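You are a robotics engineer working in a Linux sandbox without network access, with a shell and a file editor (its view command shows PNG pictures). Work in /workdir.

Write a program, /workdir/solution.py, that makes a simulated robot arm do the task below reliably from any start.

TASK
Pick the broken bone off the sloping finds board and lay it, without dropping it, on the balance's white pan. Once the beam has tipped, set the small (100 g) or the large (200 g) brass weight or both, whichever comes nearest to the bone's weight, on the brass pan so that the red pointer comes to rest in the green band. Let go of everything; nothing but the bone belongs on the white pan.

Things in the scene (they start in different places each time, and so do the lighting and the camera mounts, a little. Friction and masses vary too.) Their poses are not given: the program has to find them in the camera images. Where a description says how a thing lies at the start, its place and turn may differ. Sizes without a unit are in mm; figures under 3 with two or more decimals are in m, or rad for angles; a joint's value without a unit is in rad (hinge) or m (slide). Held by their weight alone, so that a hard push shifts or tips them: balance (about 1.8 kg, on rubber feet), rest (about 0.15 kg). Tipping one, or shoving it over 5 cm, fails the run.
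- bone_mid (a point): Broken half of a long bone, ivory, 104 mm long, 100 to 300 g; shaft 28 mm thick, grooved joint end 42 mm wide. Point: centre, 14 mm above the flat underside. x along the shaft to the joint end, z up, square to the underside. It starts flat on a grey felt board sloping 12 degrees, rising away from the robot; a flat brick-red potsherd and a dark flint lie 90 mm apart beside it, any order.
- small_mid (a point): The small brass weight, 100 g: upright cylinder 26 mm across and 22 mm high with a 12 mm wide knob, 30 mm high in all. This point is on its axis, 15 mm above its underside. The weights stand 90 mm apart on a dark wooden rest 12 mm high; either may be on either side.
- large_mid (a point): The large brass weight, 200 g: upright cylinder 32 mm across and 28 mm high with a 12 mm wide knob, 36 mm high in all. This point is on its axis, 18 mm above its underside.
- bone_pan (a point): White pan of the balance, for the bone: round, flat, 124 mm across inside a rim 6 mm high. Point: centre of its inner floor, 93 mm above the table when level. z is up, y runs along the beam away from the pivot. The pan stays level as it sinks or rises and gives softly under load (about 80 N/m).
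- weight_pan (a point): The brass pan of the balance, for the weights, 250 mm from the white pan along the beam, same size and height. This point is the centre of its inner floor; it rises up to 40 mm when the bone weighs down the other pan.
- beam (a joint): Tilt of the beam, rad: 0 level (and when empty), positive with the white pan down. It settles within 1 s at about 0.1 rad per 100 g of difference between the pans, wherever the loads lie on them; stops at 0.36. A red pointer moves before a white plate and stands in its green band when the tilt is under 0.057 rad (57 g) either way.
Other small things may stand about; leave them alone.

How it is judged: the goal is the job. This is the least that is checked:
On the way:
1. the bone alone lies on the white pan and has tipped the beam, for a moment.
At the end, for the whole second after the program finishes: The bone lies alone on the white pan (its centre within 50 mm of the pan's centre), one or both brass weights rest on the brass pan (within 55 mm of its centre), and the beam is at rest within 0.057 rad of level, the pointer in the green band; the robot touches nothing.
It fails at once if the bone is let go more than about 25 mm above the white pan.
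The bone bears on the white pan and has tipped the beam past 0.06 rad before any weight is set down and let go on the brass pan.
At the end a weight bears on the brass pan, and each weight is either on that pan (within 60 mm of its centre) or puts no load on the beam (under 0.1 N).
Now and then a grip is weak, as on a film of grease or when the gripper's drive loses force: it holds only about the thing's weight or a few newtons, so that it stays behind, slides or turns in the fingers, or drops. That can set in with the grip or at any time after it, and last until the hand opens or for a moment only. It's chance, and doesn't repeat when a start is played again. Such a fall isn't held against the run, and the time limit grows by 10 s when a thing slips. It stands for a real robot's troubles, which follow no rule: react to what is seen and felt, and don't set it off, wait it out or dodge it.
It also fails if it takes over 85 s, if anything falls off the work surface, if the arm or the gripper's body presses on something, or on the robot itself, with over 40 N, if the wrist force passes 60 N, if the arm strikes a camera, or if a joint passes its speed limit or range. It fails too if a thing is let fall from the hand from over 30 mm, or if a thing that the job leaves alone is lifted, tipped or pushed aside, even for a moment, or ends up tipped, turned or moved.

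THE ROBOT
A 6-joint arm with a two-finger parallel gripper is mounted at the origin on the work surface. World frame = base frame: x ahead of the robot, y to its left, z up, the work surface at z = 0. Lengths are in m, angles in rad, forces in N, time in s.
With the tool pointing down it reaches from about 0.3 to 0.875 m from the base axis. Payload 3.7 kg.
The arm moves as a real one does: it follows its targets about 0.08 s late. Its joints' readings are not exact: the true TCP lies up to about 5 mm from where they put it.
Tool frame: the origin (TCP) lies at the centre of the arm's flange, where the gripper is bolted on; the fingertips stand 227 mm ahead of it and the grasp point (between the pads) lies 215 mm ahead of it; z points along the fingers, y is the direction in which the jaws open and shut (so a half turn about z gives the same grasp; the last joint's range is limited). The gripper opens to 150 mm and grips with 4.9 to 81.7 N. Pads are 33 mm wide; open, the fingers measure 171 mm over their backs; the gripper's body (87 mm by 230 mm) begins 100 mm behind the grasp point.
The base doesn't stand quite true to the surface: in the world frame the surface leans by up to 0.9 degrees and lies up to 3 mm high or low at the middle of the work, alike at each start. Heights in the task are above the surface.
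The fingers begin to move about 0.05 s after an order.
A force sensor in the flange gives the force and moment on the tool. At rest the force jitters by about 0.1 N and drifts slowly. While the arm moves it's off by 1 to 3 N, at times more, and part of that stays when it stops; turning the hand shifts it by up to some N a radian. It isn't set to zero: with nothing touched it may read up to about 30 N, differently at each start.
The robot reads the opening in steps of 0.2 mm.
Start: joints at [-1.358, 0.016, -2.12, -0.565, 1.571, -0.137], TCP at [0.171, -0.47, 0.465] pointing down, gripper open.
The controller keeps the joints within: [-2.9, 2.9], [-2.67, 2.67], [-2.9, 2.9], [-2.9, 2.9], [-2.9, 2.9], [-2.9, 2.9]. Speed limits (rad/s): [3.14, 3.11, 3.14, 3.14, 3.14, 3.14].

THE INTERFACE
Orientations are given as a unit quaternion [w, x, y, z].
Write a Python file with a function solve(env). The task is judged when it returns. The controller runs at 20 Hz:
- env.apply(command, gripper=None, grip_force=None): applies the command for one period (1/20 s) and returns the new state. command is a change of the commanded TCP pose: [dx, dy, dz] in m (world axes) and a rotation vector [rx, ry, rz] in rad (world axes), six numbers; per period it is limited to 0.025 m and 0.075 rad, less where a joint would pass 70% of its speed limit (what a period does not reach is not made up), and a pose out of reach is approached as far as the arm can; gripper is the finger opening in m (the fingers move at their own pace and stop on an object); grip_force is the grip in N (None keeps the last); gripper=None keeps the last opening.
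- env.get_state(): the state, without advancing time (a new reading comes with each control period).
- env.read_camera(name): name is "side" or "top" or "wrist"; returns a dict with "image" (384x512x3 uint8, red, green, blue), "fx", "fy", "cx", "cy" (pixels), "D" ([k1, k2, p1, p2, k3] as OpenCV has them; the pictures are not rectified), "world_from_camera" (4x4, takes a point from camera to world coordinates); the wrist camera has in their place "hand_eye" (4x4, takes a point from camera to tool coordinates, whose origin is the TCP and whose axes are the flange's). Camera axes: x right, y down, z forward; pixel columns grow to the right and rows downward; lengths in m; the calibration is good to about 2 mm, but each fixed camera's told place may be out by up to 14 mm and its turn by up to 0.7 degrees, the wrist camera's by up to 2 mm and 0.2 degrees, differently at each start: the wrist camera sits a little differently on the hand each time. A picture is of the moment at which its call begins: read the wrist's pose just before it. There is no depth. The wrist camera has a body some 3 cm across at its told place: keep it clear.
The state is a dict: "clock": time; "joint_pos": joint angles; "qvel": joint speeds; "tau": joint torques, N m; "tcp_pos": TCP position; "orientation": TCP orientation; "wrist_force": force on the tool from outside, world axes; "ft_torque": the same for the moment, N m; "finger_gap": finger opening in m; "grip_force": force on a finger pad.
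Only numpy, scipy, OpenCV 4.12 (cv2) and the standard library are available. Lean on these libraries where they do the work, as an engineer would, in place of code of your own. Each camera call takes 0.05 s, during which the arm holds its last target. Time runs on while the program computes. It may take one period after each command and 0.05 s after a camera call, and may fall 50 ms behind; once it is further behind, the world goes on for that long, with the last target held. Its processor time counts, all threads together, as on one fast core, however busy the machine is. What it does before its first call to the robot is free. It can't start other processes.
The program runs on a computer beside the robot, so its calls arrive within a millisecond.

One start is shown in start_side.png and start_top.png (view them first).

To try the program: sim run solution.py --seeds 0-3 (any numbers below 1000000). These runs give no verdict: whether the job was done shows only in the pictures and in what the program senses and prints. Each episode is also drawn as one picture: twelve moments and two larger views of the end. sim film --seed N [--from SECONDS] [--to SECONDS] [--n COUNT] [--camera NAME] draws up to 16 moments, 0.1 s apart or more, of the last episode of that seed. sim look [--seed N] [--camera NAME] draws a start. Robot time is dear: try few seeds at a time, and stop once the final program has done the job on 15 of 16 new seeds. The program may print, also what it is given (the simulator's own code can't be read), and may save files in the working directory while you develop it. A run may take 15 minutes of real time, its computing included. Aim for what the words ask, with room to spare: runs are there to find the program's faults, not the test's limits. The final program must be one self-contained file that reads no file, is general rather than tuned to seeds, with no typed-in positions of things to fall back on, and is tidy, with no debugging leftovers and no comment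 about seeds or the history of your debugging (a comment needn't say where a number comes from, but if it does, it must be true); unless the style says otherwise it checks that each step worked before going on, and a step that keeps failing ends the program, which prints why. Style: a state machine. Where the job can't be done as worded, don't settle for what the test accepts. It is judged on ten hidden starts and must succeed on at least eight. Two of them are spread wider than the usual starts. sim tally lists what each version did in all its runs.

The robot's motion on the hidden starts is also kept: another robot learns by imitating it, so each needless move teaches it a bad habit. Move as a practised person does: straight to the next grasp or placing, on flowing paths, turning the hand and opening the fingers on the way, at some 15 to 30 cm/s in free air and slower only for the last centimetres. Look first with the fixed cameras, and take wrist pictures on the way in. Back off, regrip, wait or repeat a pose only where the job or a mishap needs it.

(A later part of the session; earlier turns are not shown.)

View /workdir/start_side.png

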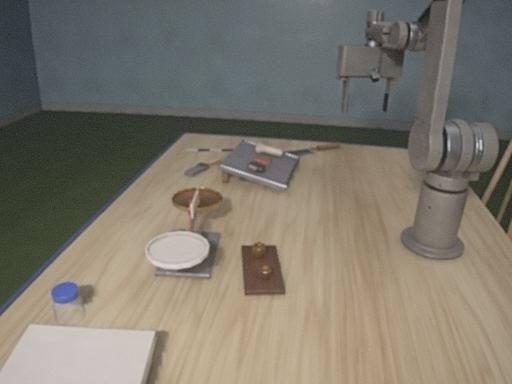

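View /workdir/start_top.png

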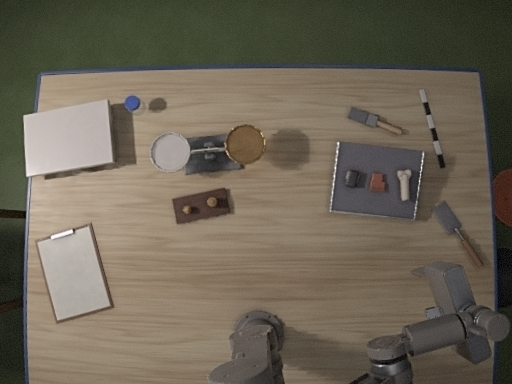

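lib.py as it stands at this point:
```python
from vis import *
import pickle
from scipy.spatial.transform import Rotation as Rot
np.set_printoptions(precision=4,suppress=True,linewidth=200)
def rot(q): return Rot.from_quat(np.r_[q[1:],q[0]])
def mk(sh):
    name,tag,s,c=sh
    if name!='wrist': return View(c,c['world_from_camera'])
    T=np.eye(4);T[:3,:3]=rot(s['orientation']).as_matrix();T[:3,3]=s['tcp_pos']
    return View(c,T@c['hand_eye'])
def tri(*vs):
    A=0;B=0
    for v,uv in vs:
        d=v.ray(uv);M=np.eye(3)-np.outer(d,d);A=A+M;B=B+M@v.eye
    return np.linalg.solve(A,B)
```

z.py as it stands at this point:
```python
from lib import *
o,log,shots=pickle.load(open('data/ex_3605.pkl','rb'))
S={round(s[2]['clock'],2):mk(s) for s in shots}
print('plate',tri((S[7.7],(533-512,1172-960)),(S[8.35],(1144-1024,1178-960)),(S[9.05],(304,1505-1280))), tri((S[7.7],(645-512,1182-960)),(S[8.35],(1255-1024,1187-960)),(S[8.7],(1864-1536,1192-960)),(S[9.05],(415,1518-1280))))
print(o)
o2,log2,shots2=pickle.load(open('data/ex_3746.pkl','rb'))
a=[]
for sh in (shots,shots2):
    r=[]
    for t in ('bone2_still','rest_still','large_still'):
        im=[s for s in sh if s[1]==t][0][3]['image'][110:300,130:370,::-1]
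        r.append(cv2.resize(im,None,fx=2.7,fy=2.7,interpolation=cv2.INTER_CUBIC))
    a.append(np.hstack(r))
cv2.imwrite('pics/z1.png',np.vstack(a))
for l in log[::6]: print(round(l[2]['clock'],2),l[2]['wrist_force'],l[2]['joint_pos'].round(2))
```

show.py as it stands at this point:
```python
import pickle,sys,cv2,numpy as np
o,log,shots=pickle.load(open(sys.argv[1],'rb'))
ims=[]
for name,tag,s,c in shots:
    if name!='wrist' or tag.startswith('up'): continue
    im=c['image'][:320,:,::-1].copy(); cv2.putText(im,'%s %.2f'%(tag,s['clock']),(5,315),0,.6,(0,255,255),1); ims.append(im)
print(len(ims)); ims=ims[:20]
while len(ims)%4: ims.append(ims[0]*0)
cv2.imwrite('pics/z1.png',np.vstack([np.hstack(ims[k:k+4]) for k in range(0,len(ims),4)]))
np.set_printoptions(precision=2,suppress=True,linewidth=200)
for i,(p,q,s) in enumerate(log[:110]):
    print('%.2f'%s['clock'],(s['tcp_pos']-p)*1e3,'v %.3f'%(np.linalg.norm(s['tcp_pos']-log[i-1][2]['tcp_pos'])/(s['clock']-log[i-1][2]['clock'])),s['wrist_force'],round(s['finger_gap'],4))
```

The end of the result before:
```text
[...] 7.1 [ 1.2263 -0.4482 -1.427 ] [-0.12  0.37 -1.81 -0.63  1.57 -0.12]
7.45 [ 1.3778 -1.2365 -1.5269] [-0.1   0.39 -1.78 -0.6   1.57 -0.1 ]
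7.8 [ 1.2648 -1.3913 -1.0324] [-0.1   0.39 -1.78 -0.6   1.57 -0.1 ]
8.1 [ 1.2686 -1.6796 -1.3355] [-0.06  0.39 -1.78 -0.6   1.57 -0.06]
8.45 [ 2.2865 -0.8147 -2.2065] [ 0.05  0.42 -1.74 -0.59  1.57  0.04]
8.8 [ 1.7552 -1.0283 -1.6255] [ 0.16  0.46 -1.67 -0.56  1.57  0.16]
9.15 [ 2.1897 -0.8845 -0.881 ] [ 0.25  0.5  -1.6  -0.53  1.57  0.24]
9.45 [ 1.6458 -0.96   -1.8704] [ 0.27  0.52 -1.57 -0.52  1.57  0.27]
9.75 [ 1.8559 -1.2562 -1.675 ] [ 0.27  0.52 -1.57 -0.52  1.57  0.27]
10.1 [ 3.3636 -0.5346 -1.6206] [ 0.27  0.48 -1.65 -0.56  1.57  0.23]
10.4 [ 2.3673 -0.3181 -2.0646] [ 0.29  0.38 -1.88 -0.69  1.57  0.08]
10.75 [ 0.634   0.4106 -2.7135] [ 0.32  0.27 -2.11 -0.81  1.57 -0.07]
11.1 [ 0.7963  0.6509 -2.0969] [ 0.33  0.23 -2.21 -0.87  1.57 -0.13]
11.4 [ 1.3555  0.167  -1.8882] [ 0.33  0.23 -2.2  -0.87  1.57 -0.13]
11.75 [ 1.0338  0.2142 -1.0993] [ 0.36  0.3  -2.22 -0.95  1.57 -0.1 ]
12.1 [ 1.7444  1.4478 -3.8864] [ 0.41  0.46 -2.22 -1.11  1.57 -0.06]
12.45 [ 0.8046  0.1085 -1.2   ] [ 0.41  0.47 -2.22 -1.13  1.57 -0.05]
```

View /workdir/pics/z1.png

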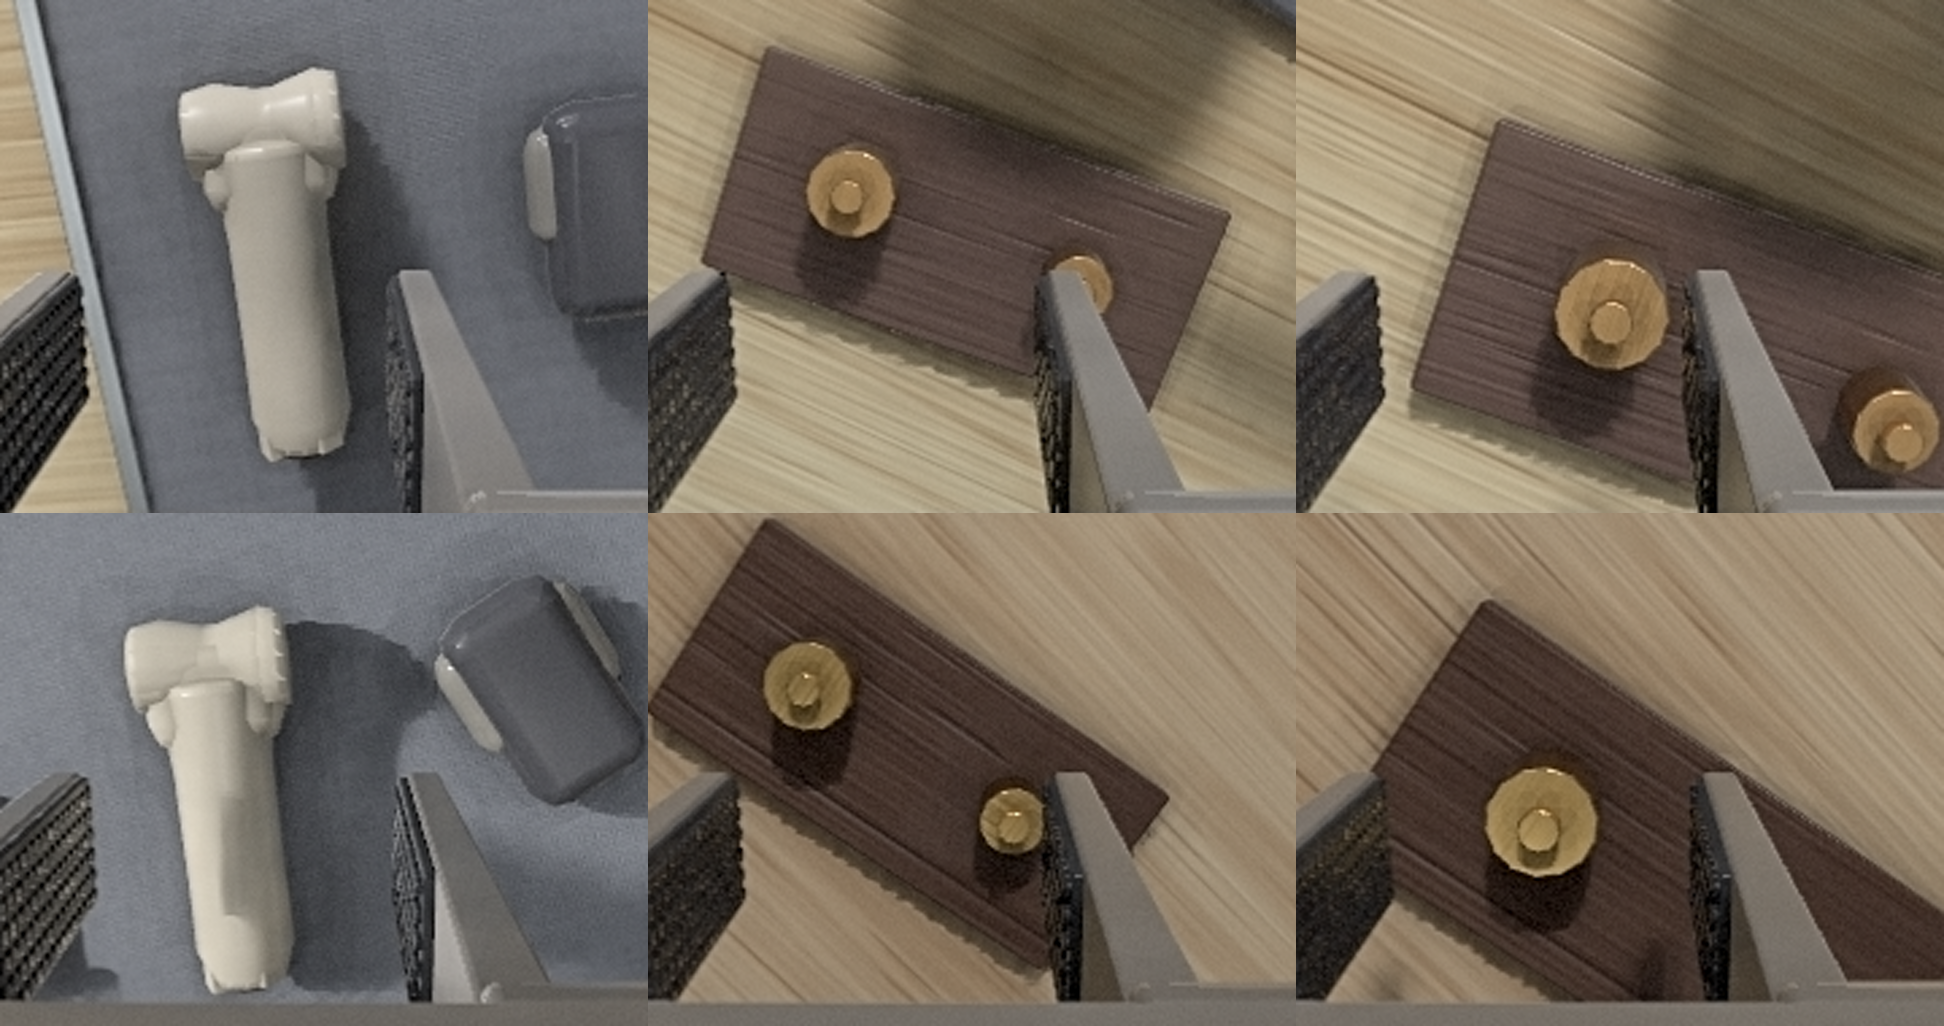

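```bash
cd /workdir; cat > z.py <<'E'
from lib import *
def col(v,p):
    u=v.project(p).round().astype(int)
    if not(5<u[0]<505 and 5<u[1]<295): return '        -        '
    c=np.log(np.median(v.image[u[1]-2:u[1]+3,u[0]-2:u[0]+3].reshape(-1,3),0)+4.); return '%4.2f %5.2f %5.2f '%(c[1],c[0]-c[2],c[0]-2*c[1]+c[2])
for f in ('3605','3746'):
    o,log,shots=pickle.load(open('data/ex_%s.pkl'%f,'rb'))
    print('bone | felt | table | white | brass | large')
    for s in shots:
        if s[0]=='side' or not(s[0]=='top' or 'still' in s[1] or s[1]=='brass'): continue
        v=mk(s)
        print('%-13s'%s[1],*[col(v,p)+'|' for p in (o['bone'],o['bone']+.085*o['uphill'],o['brass']+[.1,-.03,-.1],o['white'],o['brass'],o['large']+[.008,0,0])])
for i in range(16):
    d=pickle.load(open('data/start_%02d.pkl'%i,'rb')); v=View(d['top'],d['top']['world_from_camera'])
    try:o=survey(v)
    except: print(i,'fail');continue
    print('%-13s'%i,*[col(v,p)+'|' for p in (o['bone'],o['bone']+.085*o['uphill'],o['brass']+[.1,-.03,-.1],o['white'],o['brass'],o['large'],(o['large']+o['small'])/2)],o['wa'])
E
python3 z.py
```

```text
bone | felt | table | white | brass | large
start         4.91  0.13 -0.02 | 4.50  0.00  0.02 | 5.06  0.29 -0.09 | 5.13  0.05 -0.04 | 4.81  0.55 -0.10 | 4.58  0.51 -0.05 |
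bone_still    5.12  0.12 -0.05 | 4.77 -0.07  0.02 | 5.18  0.25 -0.10 |         -        |         -        |         -        |
bone2_still   5.12  0.11 -0.03 | 4.82 -0.08  0.03 |         -        |         -        |         -        |         -        |
up_still      5.11  0.11 -0.04 | 4.77 -0.07  0.03 | 5.17  0.26 -0.12 |         -        |         -        |         -        |
brass         4.97  0.12 -0.05 | 4.54 -0.06  0.04 | 5.06  0.27 -0.11 |         -        | 4.74  0.64 -0.19 |         -        |
brass         4.91  0.11 -0.04 | 4.55 -0.06  0.02 | 5.03  0.28 -0.11 |         -        | 4.71  0.64 -0.19 |         -        |
brass         4.84  0.11 -0.05 | 4.54 -0.06  0.04 | 5.04  0.27 -0.11 |         -        | 4.72  0.64 -0.19 |         -        |
brass                 -        | 4.50 -0.07  0.04 | 5.02  0.27 -0.12 |         -        | 4.69  0.64 -0.19 |         -        |
brass_still           -        | 4.50 -0.08  0.03 | 5.02  0.27 -0.11 |         -        | 4.69  0.64 -0.19 |         -        |
white_still           -        |         -        | 4.91  0.28 -0.13 | 5.05 -0.01 -0.05 | 4.38  0.68 -0.22 |         -        |
rest_still            -        |         -        |         -        |         -        |         -        | 4.19  0.39  0.06 |
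large_still           -        |         -        |         -        |         -        |         -        | 4.23  0.41  0.03 |
bone | felt | table | white | brass | large
start         4.88  0.13 -0.01 | 4.47 -0.02  0.05 | 4.86  0.30 -0.04 | 5.11  0.02  0.02 | 4.60  0.57 -0.18 | 4.52  0.45 -0.09 |
bone_still    4.77  0.12 -0.06 | 4.86 -0.08  0.03 |         -        |         -        |         -        |         -        |
bone2_still   4.74  0.13 -0.06 | 4.91 -0.07  0.03 |         -        |         -        |         -        |         -        |
up_still      4.74  0.13 -0.07 | 4.84 -0.07  0.02 | 5.21  0.23 -0.05 |         -        |         -        |         -        |
brass         4.99  0.13 -0.06 | 4.70 -0.08  0.03 | 5.07  0.27 -0.06 |         -        | 5.29  0.56 -0.25 |         -        |
brass         4.51  0.18 -0.03 | 4.68 -0.07  0.04 | 5.04  0.29 -0.06 |         -        | 4.84  0.64 -0.28 |         -        |
brass                 -        | 4.64 -0.08  0.04 | 5.02  0.30 -0.06 |         -        | 4.67  0.67 -0.30 |         -        |
brass_still           -        | 4.62 -0.08  0.04 | 5.01  0.30 -0.07 |         -        | 4.72  0.65 -0.29 |         -        |
white_still           -        |         -        | 4.83  0.33 -0.08 | 5.11 -0.01 -0.00 | 4.42  0.70 -0.31 |         -        |
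rest_still            -        |         -        |         -        |         -        |         -        | 4.67  0.58 -0.21 |
large_still           -        |         -        |         -        |         -        |         -        | 4.81  0.63 -0.26 |
0             4.95  0.15 -0.01 | 4.45 -0.01  0.06 | 4.91  0.32 -0.03 | 5.16  0.05  0.02 | 4.72  0.54 -0.16 | 5.08  0.43 -0.11 | 3.66  0.42  0.15 | [47.     90.      0.0018  0.1832  0.0857]
1             4.91  0.13 -0.02 | 4.50  0.00  0.02 | 5.06  0.29 -0.09 | 5.13  0.05 -0.04 | 4.81  0.55 -0.10 | 4.62  0.50 -0.07 | 4.13  0.27  0.11 | [31.5    41.5     0.0012  0.1881  0.0936]
2             4.93  0.14 -0.01 | 4.34 -0.01  0.09 | 4.88  0.29 -0.04 | 5.04  0.03  0.04 | 4.51  0.58 -0.13 | 4.93  0.47 -0.09 | 4.19  0.30  0.14 | [48.5    74.5     0.0004  0.1867  0.0862]
3             4.93  0.15 -0.02 | 4.49 -0.02  0.02 | 4.88  0.30 -0.05 | 5.15  0.05 -0.01 | 4.52  0.57 -0.16 | 4.65  0.49 -0.11 | 4.17  0.36  0.13 | [27.     44.      0.0002  0.1871  0.0883]
4             5.02  0.13 -0.01 | 4.48 -0.01  0.06 | 4.89  0.29 -0.07 | 5.05  0.04  0.02 | 4.55  0.57 -0.16 | 5.02  0.45 -0.11 | 3.71  0.33  0.18 | [25.5    72.      0.0004  0.1824  0.0862]
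5             4.88  0.13 -0.01 | 4.47 -0.02  0.05 | 4.86  0.30 -0.04 | 5.11  0.02  0.02 | 4.60  0.57 -0.18 | 4.44  0.51 -0.12 | 3.89  0.38  0.12 | [28.5    68.      0.0008  0.1825  0.0906]
6 fail
7             5.03  0.11  0.02 | 4.50 -0.03  0.05 | 4.91  0.31  0.01 | 5.12  0.03  0.04 | 4.58  0.54 -0.17 | 4.84  0.50 -0.13 | 4.03  0.34  0.16 | [27.     75.5     0.0003  0.1839  0.0866]
8             4.94  0.14 -0.02 | 4.52 -0.03  0.05 | 4.71  0.35 -0.05 | 5.09  0.07 -0.01 | 4.53  0.57 -0.18 | 4.83  0.51 -0.15 | 3.50  0.60  0.19 | [37.5    75.      0.0015  0.1871  0.0867]
9             4.80  0.15 -0.01 | 4.48  0.01  0.03 | 4.92  0.29 -0.07 | 5.04  0.06  0.03 | 4.48  0.58 -0.15 | 4.56  0.49 -0.09 | 4.06  0.36  0.18 | [41.     53.      0.0027  0.1848  0.0891]
10            4.84  0.14 -0.01 | 4.34 -0.04  0.09 | 4.78  0.30 -0.02 | 5.04  0.04  0.04 | 4.57  0.57 -0.14 | 4.93  0.45 -0.09 | 4.23  0.29  0.11 | [51.     72.      0.0011  0.1829  0.0851]
11            4.94  0.14 -0.02 | 4.52  0.00  0.02 | 4.93  0.31 -0.05 | 5.16  0.06 -0.01 | 4.61  0.57 -0.17 | 5.02  0.47 -0.11 | 3.85  0.33  0.16 | [18.     72.      0.0001  0.1812  0.0858]
12            5.04  0.11 -0.02 | 4.45  0.00  0.05 | 4.96  0.30 -0.07 | 5.15  0.03  0.02 | 4.62  0.58 -0.12 | 4.53  0.43 -0.02 | 4.13  0.30  0.13 | [17.5    21.      0.004   0.1829  0.0882]
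13            5.01  0.12 -0.00 | 4.51 -0.02  0.09 | 4.81  0.32 -0.00 | 5.09  0.03  0.03 | 4.63  0.53 -0.16 | 4.95  0.45 -0.11 | 4.28  0.33  0.12 | [39.     82.      0.0023  0.1838  0.0893]
14            4.93  0.15 -0.01 | 4.42 -0.02  0.12 | 4.77  0.31 -0.02 | 5.14  0.03  0.03 | 4.79  0.55 -0.14 | 4.80  0.46 -0.10 | 4.16  0.28  0.12 | [48.5    70.5     0.0016  0.1851  0.0873]
15            5.07  0.13 -0.01 | 4.55  0.02  0.06 | 4.88  0.32 -0.03 | 5.14  0.05  0.04 | 4.84  0.53 -0.12 | 4.88  0.47 -0.10 | 4.28  0.36  0.09 | [42.     73.5     0.0018  0.1814  0.0855]
```

```bash
cd /workdir; cat > solution.py <<'E'
"""Weigh a bone on a beam balance: a state machine for a 6-joint arm with a parallel gripper."""
import itertools
from dataclasses import dataclass, field

import cv2
import numpy as np
from scipy.ndimage import gaussian_filter1d, map_coordinates
from scipy.optimize import least_squares
from scipy.spatial.transform import Rotation

cv2.setNumThreads(1)

# Lengths are in m, angles in rad, forces in N, masses in kg.
X, Y, UP = np.eye(3)
PERIOD = 0.05

# The hand, in the tool frame
GRASP, TIP = 0.215, 0.012            # flange to grasp point, grasp point to fingertips
PAD, FINGER = 0.0165, 0.011          # half the width of a pad, thickness of a finger
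BODY = (0.0435, 0.115, 0.100)        # half depth, half width, distance behind the grasp point
TIP_GAP = 0.005                      # room left under the fingertips in a grasp
GRIP = 30.0

# The things
BONE_LENGTH, BONE_SHAFT, BONE_HEAD = 0.104, 0.028, 0.042
SLOPE = np.radians(12)
BOARD_EDGE = 0.012                   # height of the felt at the board's low edge
REST_HEIGHT = 0.012
PAN_FLOOR, PAN_RIM, PAN_WALL, PAN_RADIUS = 0.093, 0.006, 0.009, 0.0655
ARM = 0.125                          # pivot to the centre of a pan
PLATE_TOP = 0.165                    # the pointer's plate is the highest part of the balance
TILT_PER_KG, GREEN_BAND = 1.0, 0.057

# Colours as "warmth", log(red / blue), which shade hardly changes
IVORY, BRASS = 0.13, 0.55


class Failure(Exception):
    """The job cannot go on."""


def unit(v):
    return v / np.linalg.norm(v)


def flat(v):
    return v * (1, 1, 0)


def distance(a, b):
    """Distance as seen from above."""
    return np.linalg.norm((a - b)[..., :2], axis=-1)


def ease(u):
    u = np.clip(u, 0, 1)
    return u * u * (3 - 2 * u)


def frame(x, normal=UP):
    """Axes with z along the normal and x as near as can be to the given direction."""
    x = unit(x - normal * (x @ normal))
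    return np.column_stack([x, np.cross(normal, x), normal])


def hand(x, normal=UP):
    """Tool orientation with the fingers pointing against the normal."""
    return Rotation.from_matrix(frame(x, normal) * (1, -1, -1))


def circle(n):
    a = np.arange(n) * 2 * np.pi / n
    return np.column_stack([np.cos(a), np.sin(a), np.zeros(n)])


# ---------------------------------------------------------------- pictures

class View:
    """A picture, the place it was taken from and the pixels that the hand leaves free."""

    def __init__(self, shot, pose):
        self.image, self.D = shot["image"], np.asarray(shot["D"], float)
        self.K = np.array([[shot["fx"], 0, shot["cx"]], [0, shot["fy"], shot["cy"]], [0, 0, 1]])
        self.R, self.eye = pose[:3, :3], pose[:3, 3]
        self.free = np.ones(self.image.shape[:2], np.uint8)

    def project(self, points):
        local = (np.reshape(points, (-1, 3)) - self.eye) @ self.R
        return cv2.projectPoints(local, np.zeros(3), np.zeros(3), self.K, self.D)[0][:, 0]

    def hide(self, corners):
        hull = cv2.convexHull(self.project(corners).round().astype(np.int32))
        cv2.fillConvexPoly(self.free, hull, 0)

    def at_height(self, point, z):
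        """The point at height z on the same line of sight."""
        return self.eye + (point - self.eye) * (z - self.eye[2]) / (point[2] - self.eye[2])


class Plan:
    """A view redrawn to scale on a plane, with colour features on a log scale."""

    def __init__(self, view, centre, half, step, axes=np.eye(3)):
        self.view, self.step, self.axes = view, step, axes[:, :2]
        self.middle = np.round(np.broadcast_to(half, 2) / step).astype(int)
        self.origin = centre - self.axes @ self.middle * step
        to_camera = view.R.T @ np.column_stack([self.axes * step, self.origin - view.eye])
        maps = cv2.initUndistortRectifyMap(view.K, view.D, np.linalg.inv(to_camera), np.eye(3),
                                           tuple(2 * self.middle + 1), cv2.CV_32FC1)
        self.free = cv2.remap(view.free, *maps, cv2.INTER_NEAREST)
        rgb = cv2.remap(view.image, *maps, cv2.INTER_LINEAR, borderMode=cv2.BORDER_REPLICATE)
        r, g, b = cv2.split(cv2.log(cv2.GaussianBlur(rgb.astype(np.float32), (0, 0), 0.8) + 4))
        self.light, self.warmth, self.yellow = g, r - b, g - b

    def point(self, pixel):
        return self.origin + np.asarray(pixel) @ self.axes.T * self.step

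    def disc(self, radius):
        n = 2 * round(radius / self.step) + 1
        return cv2.getStructuringElement(cv2.MORPH_ELLIPSE, (n, n))

    def mean(self, feature, radius):
        kernel = self.disc(radius).astype(np.float32)
        return cv2.filter2D(feature, -1, kernel / kernel.sum())

    def outlines(self, mask, thinnest):
        """Outlines of the mask's patches, without their parts that are too thin."""
        mask = cv2.morphologyEx(mask.astype(np.uint8), cv2.MORPH_OPEN, self.disc(thinnest / 2))
        return cv2.findContours(mask, cv2.RETR_EXTERNAL, cv2.CHAIN_APPROX_NONE)[0]

    def inside(self, outline):
        return cv2.drawContours(np.zeros_like(self.free), [outline], -1, 1, -1)

    def rectangle(self, outline):
        pixel, (a, b), angle = cv2.minAreaRect(outline)
        angle = np.radians(angle + (90 if b > a else 0))
        return Rectangle(self.point(pixel), self.axes @ (np.cos(angle), np.sin(angle)),
                         max(a, b) * self.step, min(a, b) * self.step)

    def peaks(self, score, apart, count):
        """The strongest positive local maxima, as (score, pixel)."""
        n = round(apart / self.step) * 2 + 1
        ys, xs = np.nonzero((score == cv2.dilate(score, np.ones((n, n)))) & (score > 0))
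        return [(score[ys[i], xs[i]], np.array([xs[i], ys[i]]))
                for i in np.argsort(-score[ys, xs])[:count]]

    def ring_score(self, feature, radius):
        """Per pixel, the share of a circle about it across which the feature falls outwards."""
        gx, gy = (cv2.Sobel(feature, -1, *order) / 8 for order in ((1, 0), (0, 1)))
        scale = self.free / (cv2.magnitude(gx, gy) + 0.03)
        n = round(radius / self.step) + 4
        y, x = np.mgrid[-n:n + 1, -n:n + 1].astype(np.float32)
        r = np.hypot(x, y) + 1e-6
        ring = np.exp(-0.5 * (r - radius / self.step) ** 2)
        ring /= ring.sum() * r
        return -sum(cv2.filter2D(g * scale, -1, k * ring, borderType=cv2.BORDER_CONSTANT)
                    for g, k in ((gx, x), (gy, y)))

    def edges(self, feature, pixels, outward, reach, least):
        """Where the feature falls most steeply along each outward line, and which lines count."""
        along = np.arange(-reach, reach + 0.1, 0.25)
        at = (pixels[:, None] + outward[:, None] * along[:, None]).transpose(2, 0, 1)[::-1]
        fall = -4 * gaussian_filter1d(map_coordinates(feature, at, order=1), 2, order=1, mode="nearest")
        best = fall.argmax(1)
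        good = (map_coordinates(self.free, at, order=0).all(1) & (fall.max(1) > least)
                & (best > 2) & (best < len(along) - 3))
        return pixels + outward * along[best, None], good


@dataclass
class Rectangle:
    centre: np.ndarray
    axis: np.ndarray
    length: float
    width: float

    def covers(self, point, margin=0.0):
        u, v, _ = np.abs((point - self.centre) @ frame(self.axis))
        return u < self.length / 2 + margin and v < self.width / 2 + margin


def whiteness(plan):
    return plan.light - 2 * plan.warmth


def brassiness(plan):
    return 2 * plan.yellow + plan.warmth


def gleam(plan):
    return plan.light + 2 * plan.yellow


class DiscFix:
    """The centre of a level disc of known radius, from its edge in one or more views."""

    def __init__(self, centre, radius, feature, wall=0.0, reach=0.04):
        self.centre, self.height = centre.copy(), centre[2]
        self.radius, self.feature, self.wall, self.reach = radius, feature, wall, reach
        self.eyes, self.edge = np.empty((0, 3)), np.empty((0, 3))
        self.views = 0

    def add(self, view):
        reach = self.reach if not self.views else 0.008
        step = 0.0006 + self.radius / 80
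        plan = Plan(view, self.centre, self.radius + reach + 6 * step, step)
        feature = self.feature(plan)
        score = plan.ring_score(feature, self.radius)
        rim = round(self.radius / step) + 5
        _, peak, _, pixel = cv2.minMaxLoc(score[rim:-rim, rim:-rim])
        outward = circle(48)[:, :2]
        edge, good = plan.edges(feature, np.add(pixel, rim) + outward * self.radius / step,
                                outward, 4, 0.04)
        if peak < 0.25 or good.mean() < 0.55:
            return False
        eyes = np.vstack([self.eyes, np.tile(view.eye, (good.sum(), 1))])
        edge = np.vstack([self.edge, plan.point(edge[good])])
        slant = (edge - eyes) / (edge - eyes)[:, 2:]

        def misfit(centre):
            top = edge + slant * (centre[2] - edge[:, 2:])
            radius = np.minimum(distance(top, centre), distance(top - slant * self.wall, centre))
            return np.append(radius - self.radius, 0.15 * (centre[2] - self.height)) / 0.0006

        fit = least_squares(misfit, plan.point(np.add(pixel, rim)), loss="soft_l1",
                            x_scale=0.001, max_nfev=8)
        if np.median(np.abs(fit.fun)) > 1.5 or abs(fit.x[2] - self.height) > 0.02:
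            return False
        self.centre, self.eyes, self.edge = fit.x, eyes, edge
        self.views += 1
        return True


def spot_bones(plan):
    """Ivory patches shaped like the bone, best first, as (misfit, centre, axis, length)."""
    off_colour = np.abs(cv2.GaussianBlur(plan.warmth, (0, 0), 0.001 / plan.step) - IVORY)
    border = cv2.erode(plan.free, np.ones((3, 3)), borderType=cv2.BORDER_CONSTANT, borderValue=0) == 0
    found = []
    for tolerance in (0.05, 0.07, 0.09):
        for outline in plan.outlines((off_colour < tolerance) & (plan.free > 0), 0.012):
            area = cv2.contourArea(outline) * plan.step ** 2
            if not 0.0016 < area < 0.0045 or border[outline[:, 0, 1], outline[:, 0, 0]].mean() > 0.06:
                continue
            pixels = cv2.findNonZero(plan.inside(outline))[:, 0].astype(float)
            centre, (axis, _) = cv2.PCACompute(pixels, None)
            u, v = ((pixels - centre) @ np.array([axis, (-axis[1], axis[0])]).T * plan.step).T
            length = np.ptp(u) + plan.step
            misfit = np.hypot(length / BONE_LENGTH - 1, area / length / (1.05 * BONE_SHAFT) - 1)
            if misfit < 0.25 and np.ptp(v) < 1.3 * BONE_HEAD:
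                axis = plan.axes @ axis
                middle = plan.point(centre[0]) + axis * (u.max() + u.min()) / 2
                found.append((misfit, middle, axis * np.sign(np.mean(u * v * v)), length))
    return sorted(found, key=lambda f: f[0])


class BoneFix:
    """The bone's centre and axis on a plane of known slope, from one or more views."""

    def __init__(self, centre, axis, normal, reach=0.05):
        self.centre, self.axis, self.normal, self.reach = centre, axis, normal, reach
        self.A = np.outer(normal, normal) / 0.01 ** 2
        self.b = self.A @ centre
        self.views = 0

    def add(self, view):
        reach = self.reach if not self.views else 0.02
        found = spot_bones(Plan(view, self.centre, BONE_LENGTH / 2 + reach, 0.0015,
                                frame(self.axis, self.normal)))
        if not found:
            return False
        measured = self.measure(view, *found[0][1:])
        if measured is None:
            return False
        centre, self.axis, length = measured
        sight = centre - view.eye
        span, ray = np.linalg.norm(sight), unit(sight)
        along = np.outer(ray, ray)
        weight = (np.eye(3) - along) / (0.003 * span) ** 2 + along / (0.03 * span) ** 2
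        self.A = self.A + weight
        self.b = self.b + weight @ (view.eye + sight * BONE_LENGTH / length)
        self.centre = np.linalg.solve(self.A, self.b)
        self.views += 1
        self.last = (view.eye, centre, length)
        return True

    def measure(self, view, centre, axis, length):
        """Sharpen a rough pose on the edges of the shaft and of the two ends."""
        step = 0.001
        plan = Plan(view, centre, np.array([0.068, 0.034]), step, frame(axis, self.normal))
        ivory = 0.25 * plan.light - 2 * np.abs(plan.warmth - IVORY)
        stations = np.arange(-40, 13, 2.0)
        sides = []
        for side in (-1, 1):
            outward = np.tile((0.0, side), (len(stations), 1))
            start = plan.middle + np.outer(stations, (1, 0)) + outward * BONE_SHAFT / 2 / step
            sides.append(plan.edges(ivory, start, outward, 7, 0.015))
        good = sides[0][1] & sides[1][1]
        if good.mean() < 0.5:
            return None
        spine = ((sides[0][0] + sides[1][0]) / 2)[good].astype(np.float32)
        dx, dy, x, y = cv2.fitLine(spine, cv2.DIST_L1, 0, 0.01, 0.01).ravel()
        along = np.array([dx, dy]) * np.sign(dx)
        middle = np.array([x, y]) + along * (plan.middle[0] - x) / along[0]
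        ends = []
        for side, offsets in ((-1, np.arange(-8, 9, 2)), (1, np.arange(-14, 15, 2))):
            outward = np.tile(side * along, (len(offsets), 1))
            start = middle + np.outer(offsets, (-along[1], along[0])) + outward * (length / 2 / step - 1)
            edge, good = plan.edges(ivory, start, outward, 7, 0.015)
            if good.mean() < 0.5:
                return None
            ends.append(np.median((edge[good] - middle) @ along))
        return plan.point(middle + along * np.mean(ends)), plan.axes @ along, (ends[1] - ends[0]) * step
E
cat > lib.py <<'E'
from solution import *
import pickle,time
np.set_printoptions(precision=4,suppress=True,linewidth=200)
def rot(q): return Rotation.from_quat(q,scalar_first=True)
def mk(sh):
    name,tag,s,c=sh
    if name!='wrist': return View(c,c['world_from_camera'])
    T=np.eye(4);T[:3,:3]=rot(s['orientation']).as_matrix();T[:3,3]=s['tcp_pos']
    v=View(c,T@c['hand_eye']); g=s['finger_gap']/2
    W=lambda p:np.array(p)@T[:3,:3].T+T[:3,3]
    for sd in (-1,1):
        v.hide(W([(x*w,sd*y,z) for x in(-1,1) for w,z,ys in((PAD+.002,GRASP+TIP+.002,(g-.002,g+FINGER+.001)),(PAD+.004,GRASP-.1,(g-.002,g+.024))) for y in ys]))
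    v.hide(W(list(itertools.product((BODY[0]+.002,-.02),(-.08,.115),(GRASP-BODY[2]+.002,)))))
    v.free[292:]=0
    return v
E
cat > t2.py <<'E'
from lib import *
for f in ('3605','3746'):
    o,log,shots=pickle.load(open('data/ex_%s.pkl'%f,'rb'))
    n=UP*np.cos(SLOPE)-o['uphill']*np.sin(SLOPE)
    B=BoneFix(o['bone'],o['axis'],n); print(o['bone'])
    for s in shots:
        if s[0]=='wrist' and s[1][:2] in('bo','up'):
            v=mk(s);t=time.time();ok=B.add(v);print(s[1],ok,round(time.time()-t,3),B.centre,np.degrees(np.arctan2(B.axis[1],B.axis[0])).round(1),B.last[1:] if ok else '')
    for name,r,ft,w,z in(('white',PAN_RADIUS,whiteness,PAN_WALL,.099),('brass',PAN_RADIUS,brassiness,PAN_WALL,.099),('large',.016,gleam,0,.04),('small',.013,gleam,0,.034)):
        c=o[name].copy();c[2]=z;D=DiscFix(c,r,ft,w,.03); print(name,c)
        for s in shots:
            if s[0]=='wrist':
                v=mk(s);t=time.time();ok=D.add(v);t=time.time()-t
                if ok:
                    S=DiscFix(D.centre,r,ft,w);S.add(v)
                    print('  ',s[1],round(t,3),D.centre,S.centre,len(S.edge))
im=v.image[:,:,::-1].copy(); im[v.free==0]//=2; im[v.free==0,2]+=80; cv2.imwrite('pics/z1.png',cv2.resize(im,None,fx=2,fy=2))
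E
python3 t2.py
```

View /workdir/pics/z1.png

```text
[ 0.5095 -0.2734  0.06  ]
bone False 0.01 [ 0.5095 -0.2734  0.06  ] -4.7 
bone True 0.006 [ 0.5216 -0.2769  0.06  ] 1.1 (array([ 0.5205, -0.2779,  0.0623]), np.float64(0.10244389838150733))
bone True 0.003 [ 0.5175 -0.2796  0.0656] 1.7 (array([ 0.5182, -0.2779,  0.0592]), np.float64(0.10483116014052586))
bone False 0.003 [ 0.5175 -0.2796  0.0656] 1.7 
bone False 0.001 [ 0.5175 -0.2796  0.0656] 1.7 
bone_still False 0.001 [ 0.5175 -0.2796  0.0656] 1.7 
bone2 False 0.001 [ 0.5175 -0.2796  0.0656] 1.7 
bone2 False 0.001 [ 0.5175 -0.2796  0.0656] 1.7 
bone2_still False 0.001 [ 0.5175 -0.2796  0.0656] 1.7 
up_still False 0.001 [ 0.5175 -0.2796  0.0656] 1.7 
white [0.6583 0.2539 0.099 ]
   white 0.015 [0.6727 0.2394 0.1019] [0.6727 0.2395 0.1017] 29
   white 0.007 [0.6729 0.2396 0.1021] [0.673  0.2396 0.1038] 29
   white_still 0.006 [0.6731 0.2399 0.1018] [0.6732 0.2402 0.1037] 29
   rest 0.006 [0.6725 0.24   0.1021] [0.6704 0.2404 0.1027] 41
brass [0.6439 0.0035 0.099 ]
   brass 0.012 [ 0.6506 -0.0049  0.0914] [0.6545 0.0032 0.0825] 30
large [0.4697 0.2798 0.04  ]
   rest_still 0.007 [0.4712 0.2637 0.0406] [0.4713 0.2637 0.0406] 48
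   large 0.007 [0.4713 0.2637 0.0402] [0.471  0.2639 0.0378] 32
small [0.4693 0.1886 0.034 ]
[ 0.5137 -0.2069  0.06  ]
bone False 0.002 [ 0.5137 -0.2069  0.06  ] -24.5 
bone False 0.002 [ 0.5137 -0.2069  0.06  ] -24.5 
bone False 0.002 [ 0.5137 -0.2069  0.06  ] -24.5 
bone False 0.002 [ 0.5137 -0.2069  0.06  ] -24.5 
bone False 0.002 [ 0.5137 -0.2069  0.06  ] -24.5 
bone_still False 0.002 [ 0.5137 -0.2069  0.06  ] -24.5 
bone2 False 0.002 [ 0.5137 -0.2069  0.06  ] -24.5 
bone2 False 0.002 [ 0.5137 -0.2069  0.06  ] -24.5 
bone2_still False 0.001 [ 0.5137 -0.2069  0.06  ] -24.5 
up_still False 0.002 [ 0.5137 -0.2069  0.06  ] -24.5 
white [0.6617 0.2628 0.099 ]
   white 0.01 [0.6695 0.266  0.1035] [0.6693 0.2659 0.1037] 27
   white_still 0.008 [0.6695 0.2663 0.1034] [0.6696 0.2665 0.1038] 27
   rest 0.012 [0.669  0.2672 0.1009] [0.6662 0.2683 0.1021] 36
brass [0.6732 0.0125 0.099 ]
   brass 0.012 [0.674  0.018  0.0929] [0.674  0.018  0.0929] 0
   brass 0.009 [0.6736 0.0173 0.0937] [0.6747 0.0182 0.0907] 28
   brass 0.009 [0.673  0.0162 0.0955] [0.6725 0.0155 0.097 ] 27
   white 0.009 [0.6726 0.0161 0.0959] [0.6718 0.0153 0.0839] 27
   white 0.01 [0.6722 0.0161 0.096 ] [0.6712 0.012  0.0861] 27
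large [0.324  0.3901 0.04  ]
   rest 0.005 [0.3233 0.3885 0.0539] [0.3236 0.3884 0.0547] 45
   rest_still 0.004 [0.3214 0.3888 0.0497] [0.3216 0.3888 0.0531] 48
   large 0.004 [0.3209 0.3891 0.048 ] [0.3209 0.3896 0.0482] 37
small [0.3411 0.3009 0.034 ]
```

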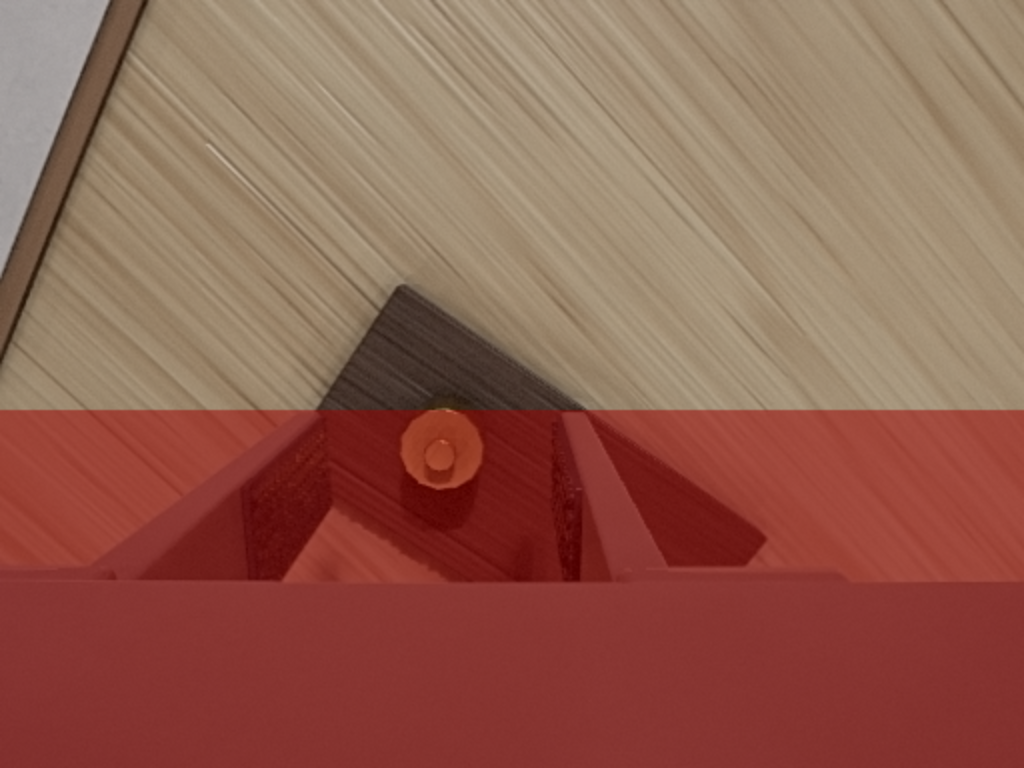

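```bash
cd /workdir; sed -i 's/(BODY\[0\]+.002,-.02),(-.08,.115)/(PAD+.007,-.06),(-.08,.115)/; /v.free\[292:\]=0/d' lib.py; python3 t2.py
```

View /workdir/pics/z1.png

```text
[ 0.5095 -0.2734  0.06  ]
bone False 0.002 [ 0.5095 -0.2734  0.06  ] -4.7 
bone True 0.005 [ 0.5216 -0.2769  0.06  ] 1.1 (array([ 0.5205, -0.2779,  0.0623]), np.float64(0.10244389838150733))
bone True 0.004 [ 0.5175 -0.2796  0.0656] 1.7 (array([ 0.5182, -0.2779,  0.0592]), np.float64(0.10483116014052586))
bone True 0.004 [ 0.5156 -0.2808  0.0692] 1.5 (array([ 0.5153, -0.2802,  0.0651]), np.float64(0.10449731951213186))
bone True 0.004 [ 0.5148 -0.2812  0.0708] 1.7 (array([ 0.514 , -0.2808,  0.0689]), np.float64(0.10379492936718512))
bone_still True 0.004 [ 0.5145 -0.2812  0.0711] 1.9 (array([ 0.5139, -0.2809,  0.0706]), np.float64(0.1033137223703764))
bone2 True 0.004 [ 0.5144 -0.2812  0.0712] 1.6 (array([ 0.5142, -0.2812,  0.071 ]), np.float64(0.10331944956235015))
bone2 False 0.001 [ 0.5144 -0.2812  0.0712] 1.6 
bone2_still False 0.001 [ 0.5144 -0.2812  0.0712] 1.6 
up_still True 0.004 [ 0.5144 -0.2812  0.0711] 1.6 (array([ 0.5142, -0.2808,  0.0712]), np.float64(0.10356150555835236))
white [0.6583 0.2539 0.099 ]
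   white 0.012 [0.6724 0.2397 0.1026] [0.6723 0.24   0.1021] 28
   white 0.009 [0.6724 0.2388 0.1036] [0.6725 0.2386 0.1037] 39
   white 0.009 [0.6726 0.2391 0.1036] [0.6729 0.2393 0.105 ] 40
   white_still 0.009 [0.6726 0.2395 0.1035] [0.673  0.2402 0.1044] 42
   rest 0.01 [0.6723 0.2398 0.1029] [0.6704 0.2404 0.1027] 41
brass [0.6439 0.0035 0.099 ]
   brass 0.011 [ 0.6506 -0.0049  0.0914] [0.6545 0.0032 0.0825] 30
large [0.4697 0.2798 0.04  ]
   rest 0.007 [0.4719 0.2636 0.0416] [0.472  0.2636 0.0421] 48
   rest_still 0.006 [0.4712 0.2637 0.0398] [0.4712 0.2637 0.0404] 48
   large 0.005 [0.4712 0.2637 0.0398] [0.4712 0.2638 0.0395] 48
   large 0.005 [0.4712 0.2637 0.0394] [0.4716 0.2637 0.0393] 48
   large_still 0.006 [0.4713 0.2637 0.0392] [0.4715 0.2637 0.0387] 47
small [0.4693 0.1886 0.034 ]
[ 0.5137 -0.2069  0.06  ]
bone False 0.002 [ 0.5137 -0.2069  0.06  ] -24.5 
bone True 0.005 [ 0.5197 -0.1969  0.06  ] -19.6 (array([ 0.5193, -0.1974,  0.0609]), np.float64(0.10339889935174407))
bone False 0.001 [ 0.5197 -0.1969  0.06  ] -19.6 
bone True 0.004 [ 0.5169 -0.1993  0.0651] -19.8 (array([ 0.5171, -0.1979,  0.0595]), np.float64(0.10580908589591505))
bone True 0.004 [ 0.5165 -0.1995  0.0659] -19.6 (array([ 0.5163, -0.1992,  0.065 ]), np.float64(0.10481482601113035))
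bone_still True 0.004 [ 0.5164 -0.1995  0.066 ] -19.8 (array([ 0.5163, -0.1994,  0.0659]), np.float64(0.10406722204801096))
bone2 True 0.004 [ 0.5163 -0.1995  0.0663] -19.8 (array([ 0.5161, -0.1994,  0.0659]), np.float64(0.10428261721572164))
bone2 False 0.001 [ 0.5163 -0.1995  0.0663] -19.8 
bone2_still False 0.001 [ 0.5163 -0.1995  0.0663] -19.8 
up_still True 0.004 [ 0.5163 -0.1995  0.0661] -19.7 (array([ 0.5163, -0.1992,  0.0662]), np.float64(0.10377578921589894))
white [0.6617 0.2628 0.099 ]
   white 0.011 [0.6688 0.2656 0.1021] [0.6688 0.2656 0.1021] 35
   white 0.009 [0.6691 0.2658 0.1024] [0.6695 0.2659 0.1037] 41
   white_still 0.01 [0.6692 0.266  0.1026] [0.6696 0.2665 0.1036] 38
   rest 0.011 [0.6687 0.2666 0.1013] [0.6662 0.2683 0.1022] 36
brass [0.6732 0.0125 0.099 ]
   brass 0.01 [0.6737 0.0174 0.0938] [0.6742 0.0179 0.0928] 47
   brass 0.008 [0.6738 0.0173 0.0934] [0.6736 0.0177 0.0916] 43
   brass_still 0.01 [0.6738 0.0169 0.0936] [0.6738 0.0169 0.0936] 0
large [0.324  0.3901 0.04  ]
   rest 0.007 [0.3233 0.3885 0.0539] [0.3236 0.3884 0.0549] 48
   rest_still 0.007 [0.3214 0.3888 0.0497] [0.3216 0.3888 0.0531] 48
   large 0.007 [0.3207 0.3892 0.0472] [0.3209 0.3897 0.048 ] 48
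   large 0.007 [0.3196 0.3896 0.0425] [0.3202 0.3905 0.043 ] 48
   large_still 0.007 [0.3193 0.3898 0.0408] [0.3203 0.3907 0.0432] 48
small [0.3411 0.3009 0.034 ]
   rest 0.008 [0.3444 0.3048 0.0525] [0.3455 0.3053 0.0556] 47
   rest 0.006 [0.3371 0.3028 0.0354] [0.3402 0.3063 0.0514] 47
   rest_still 0.006 [0.3364 0.3027 0.034 ] [0.339  0.3068 0.0507] 32
```

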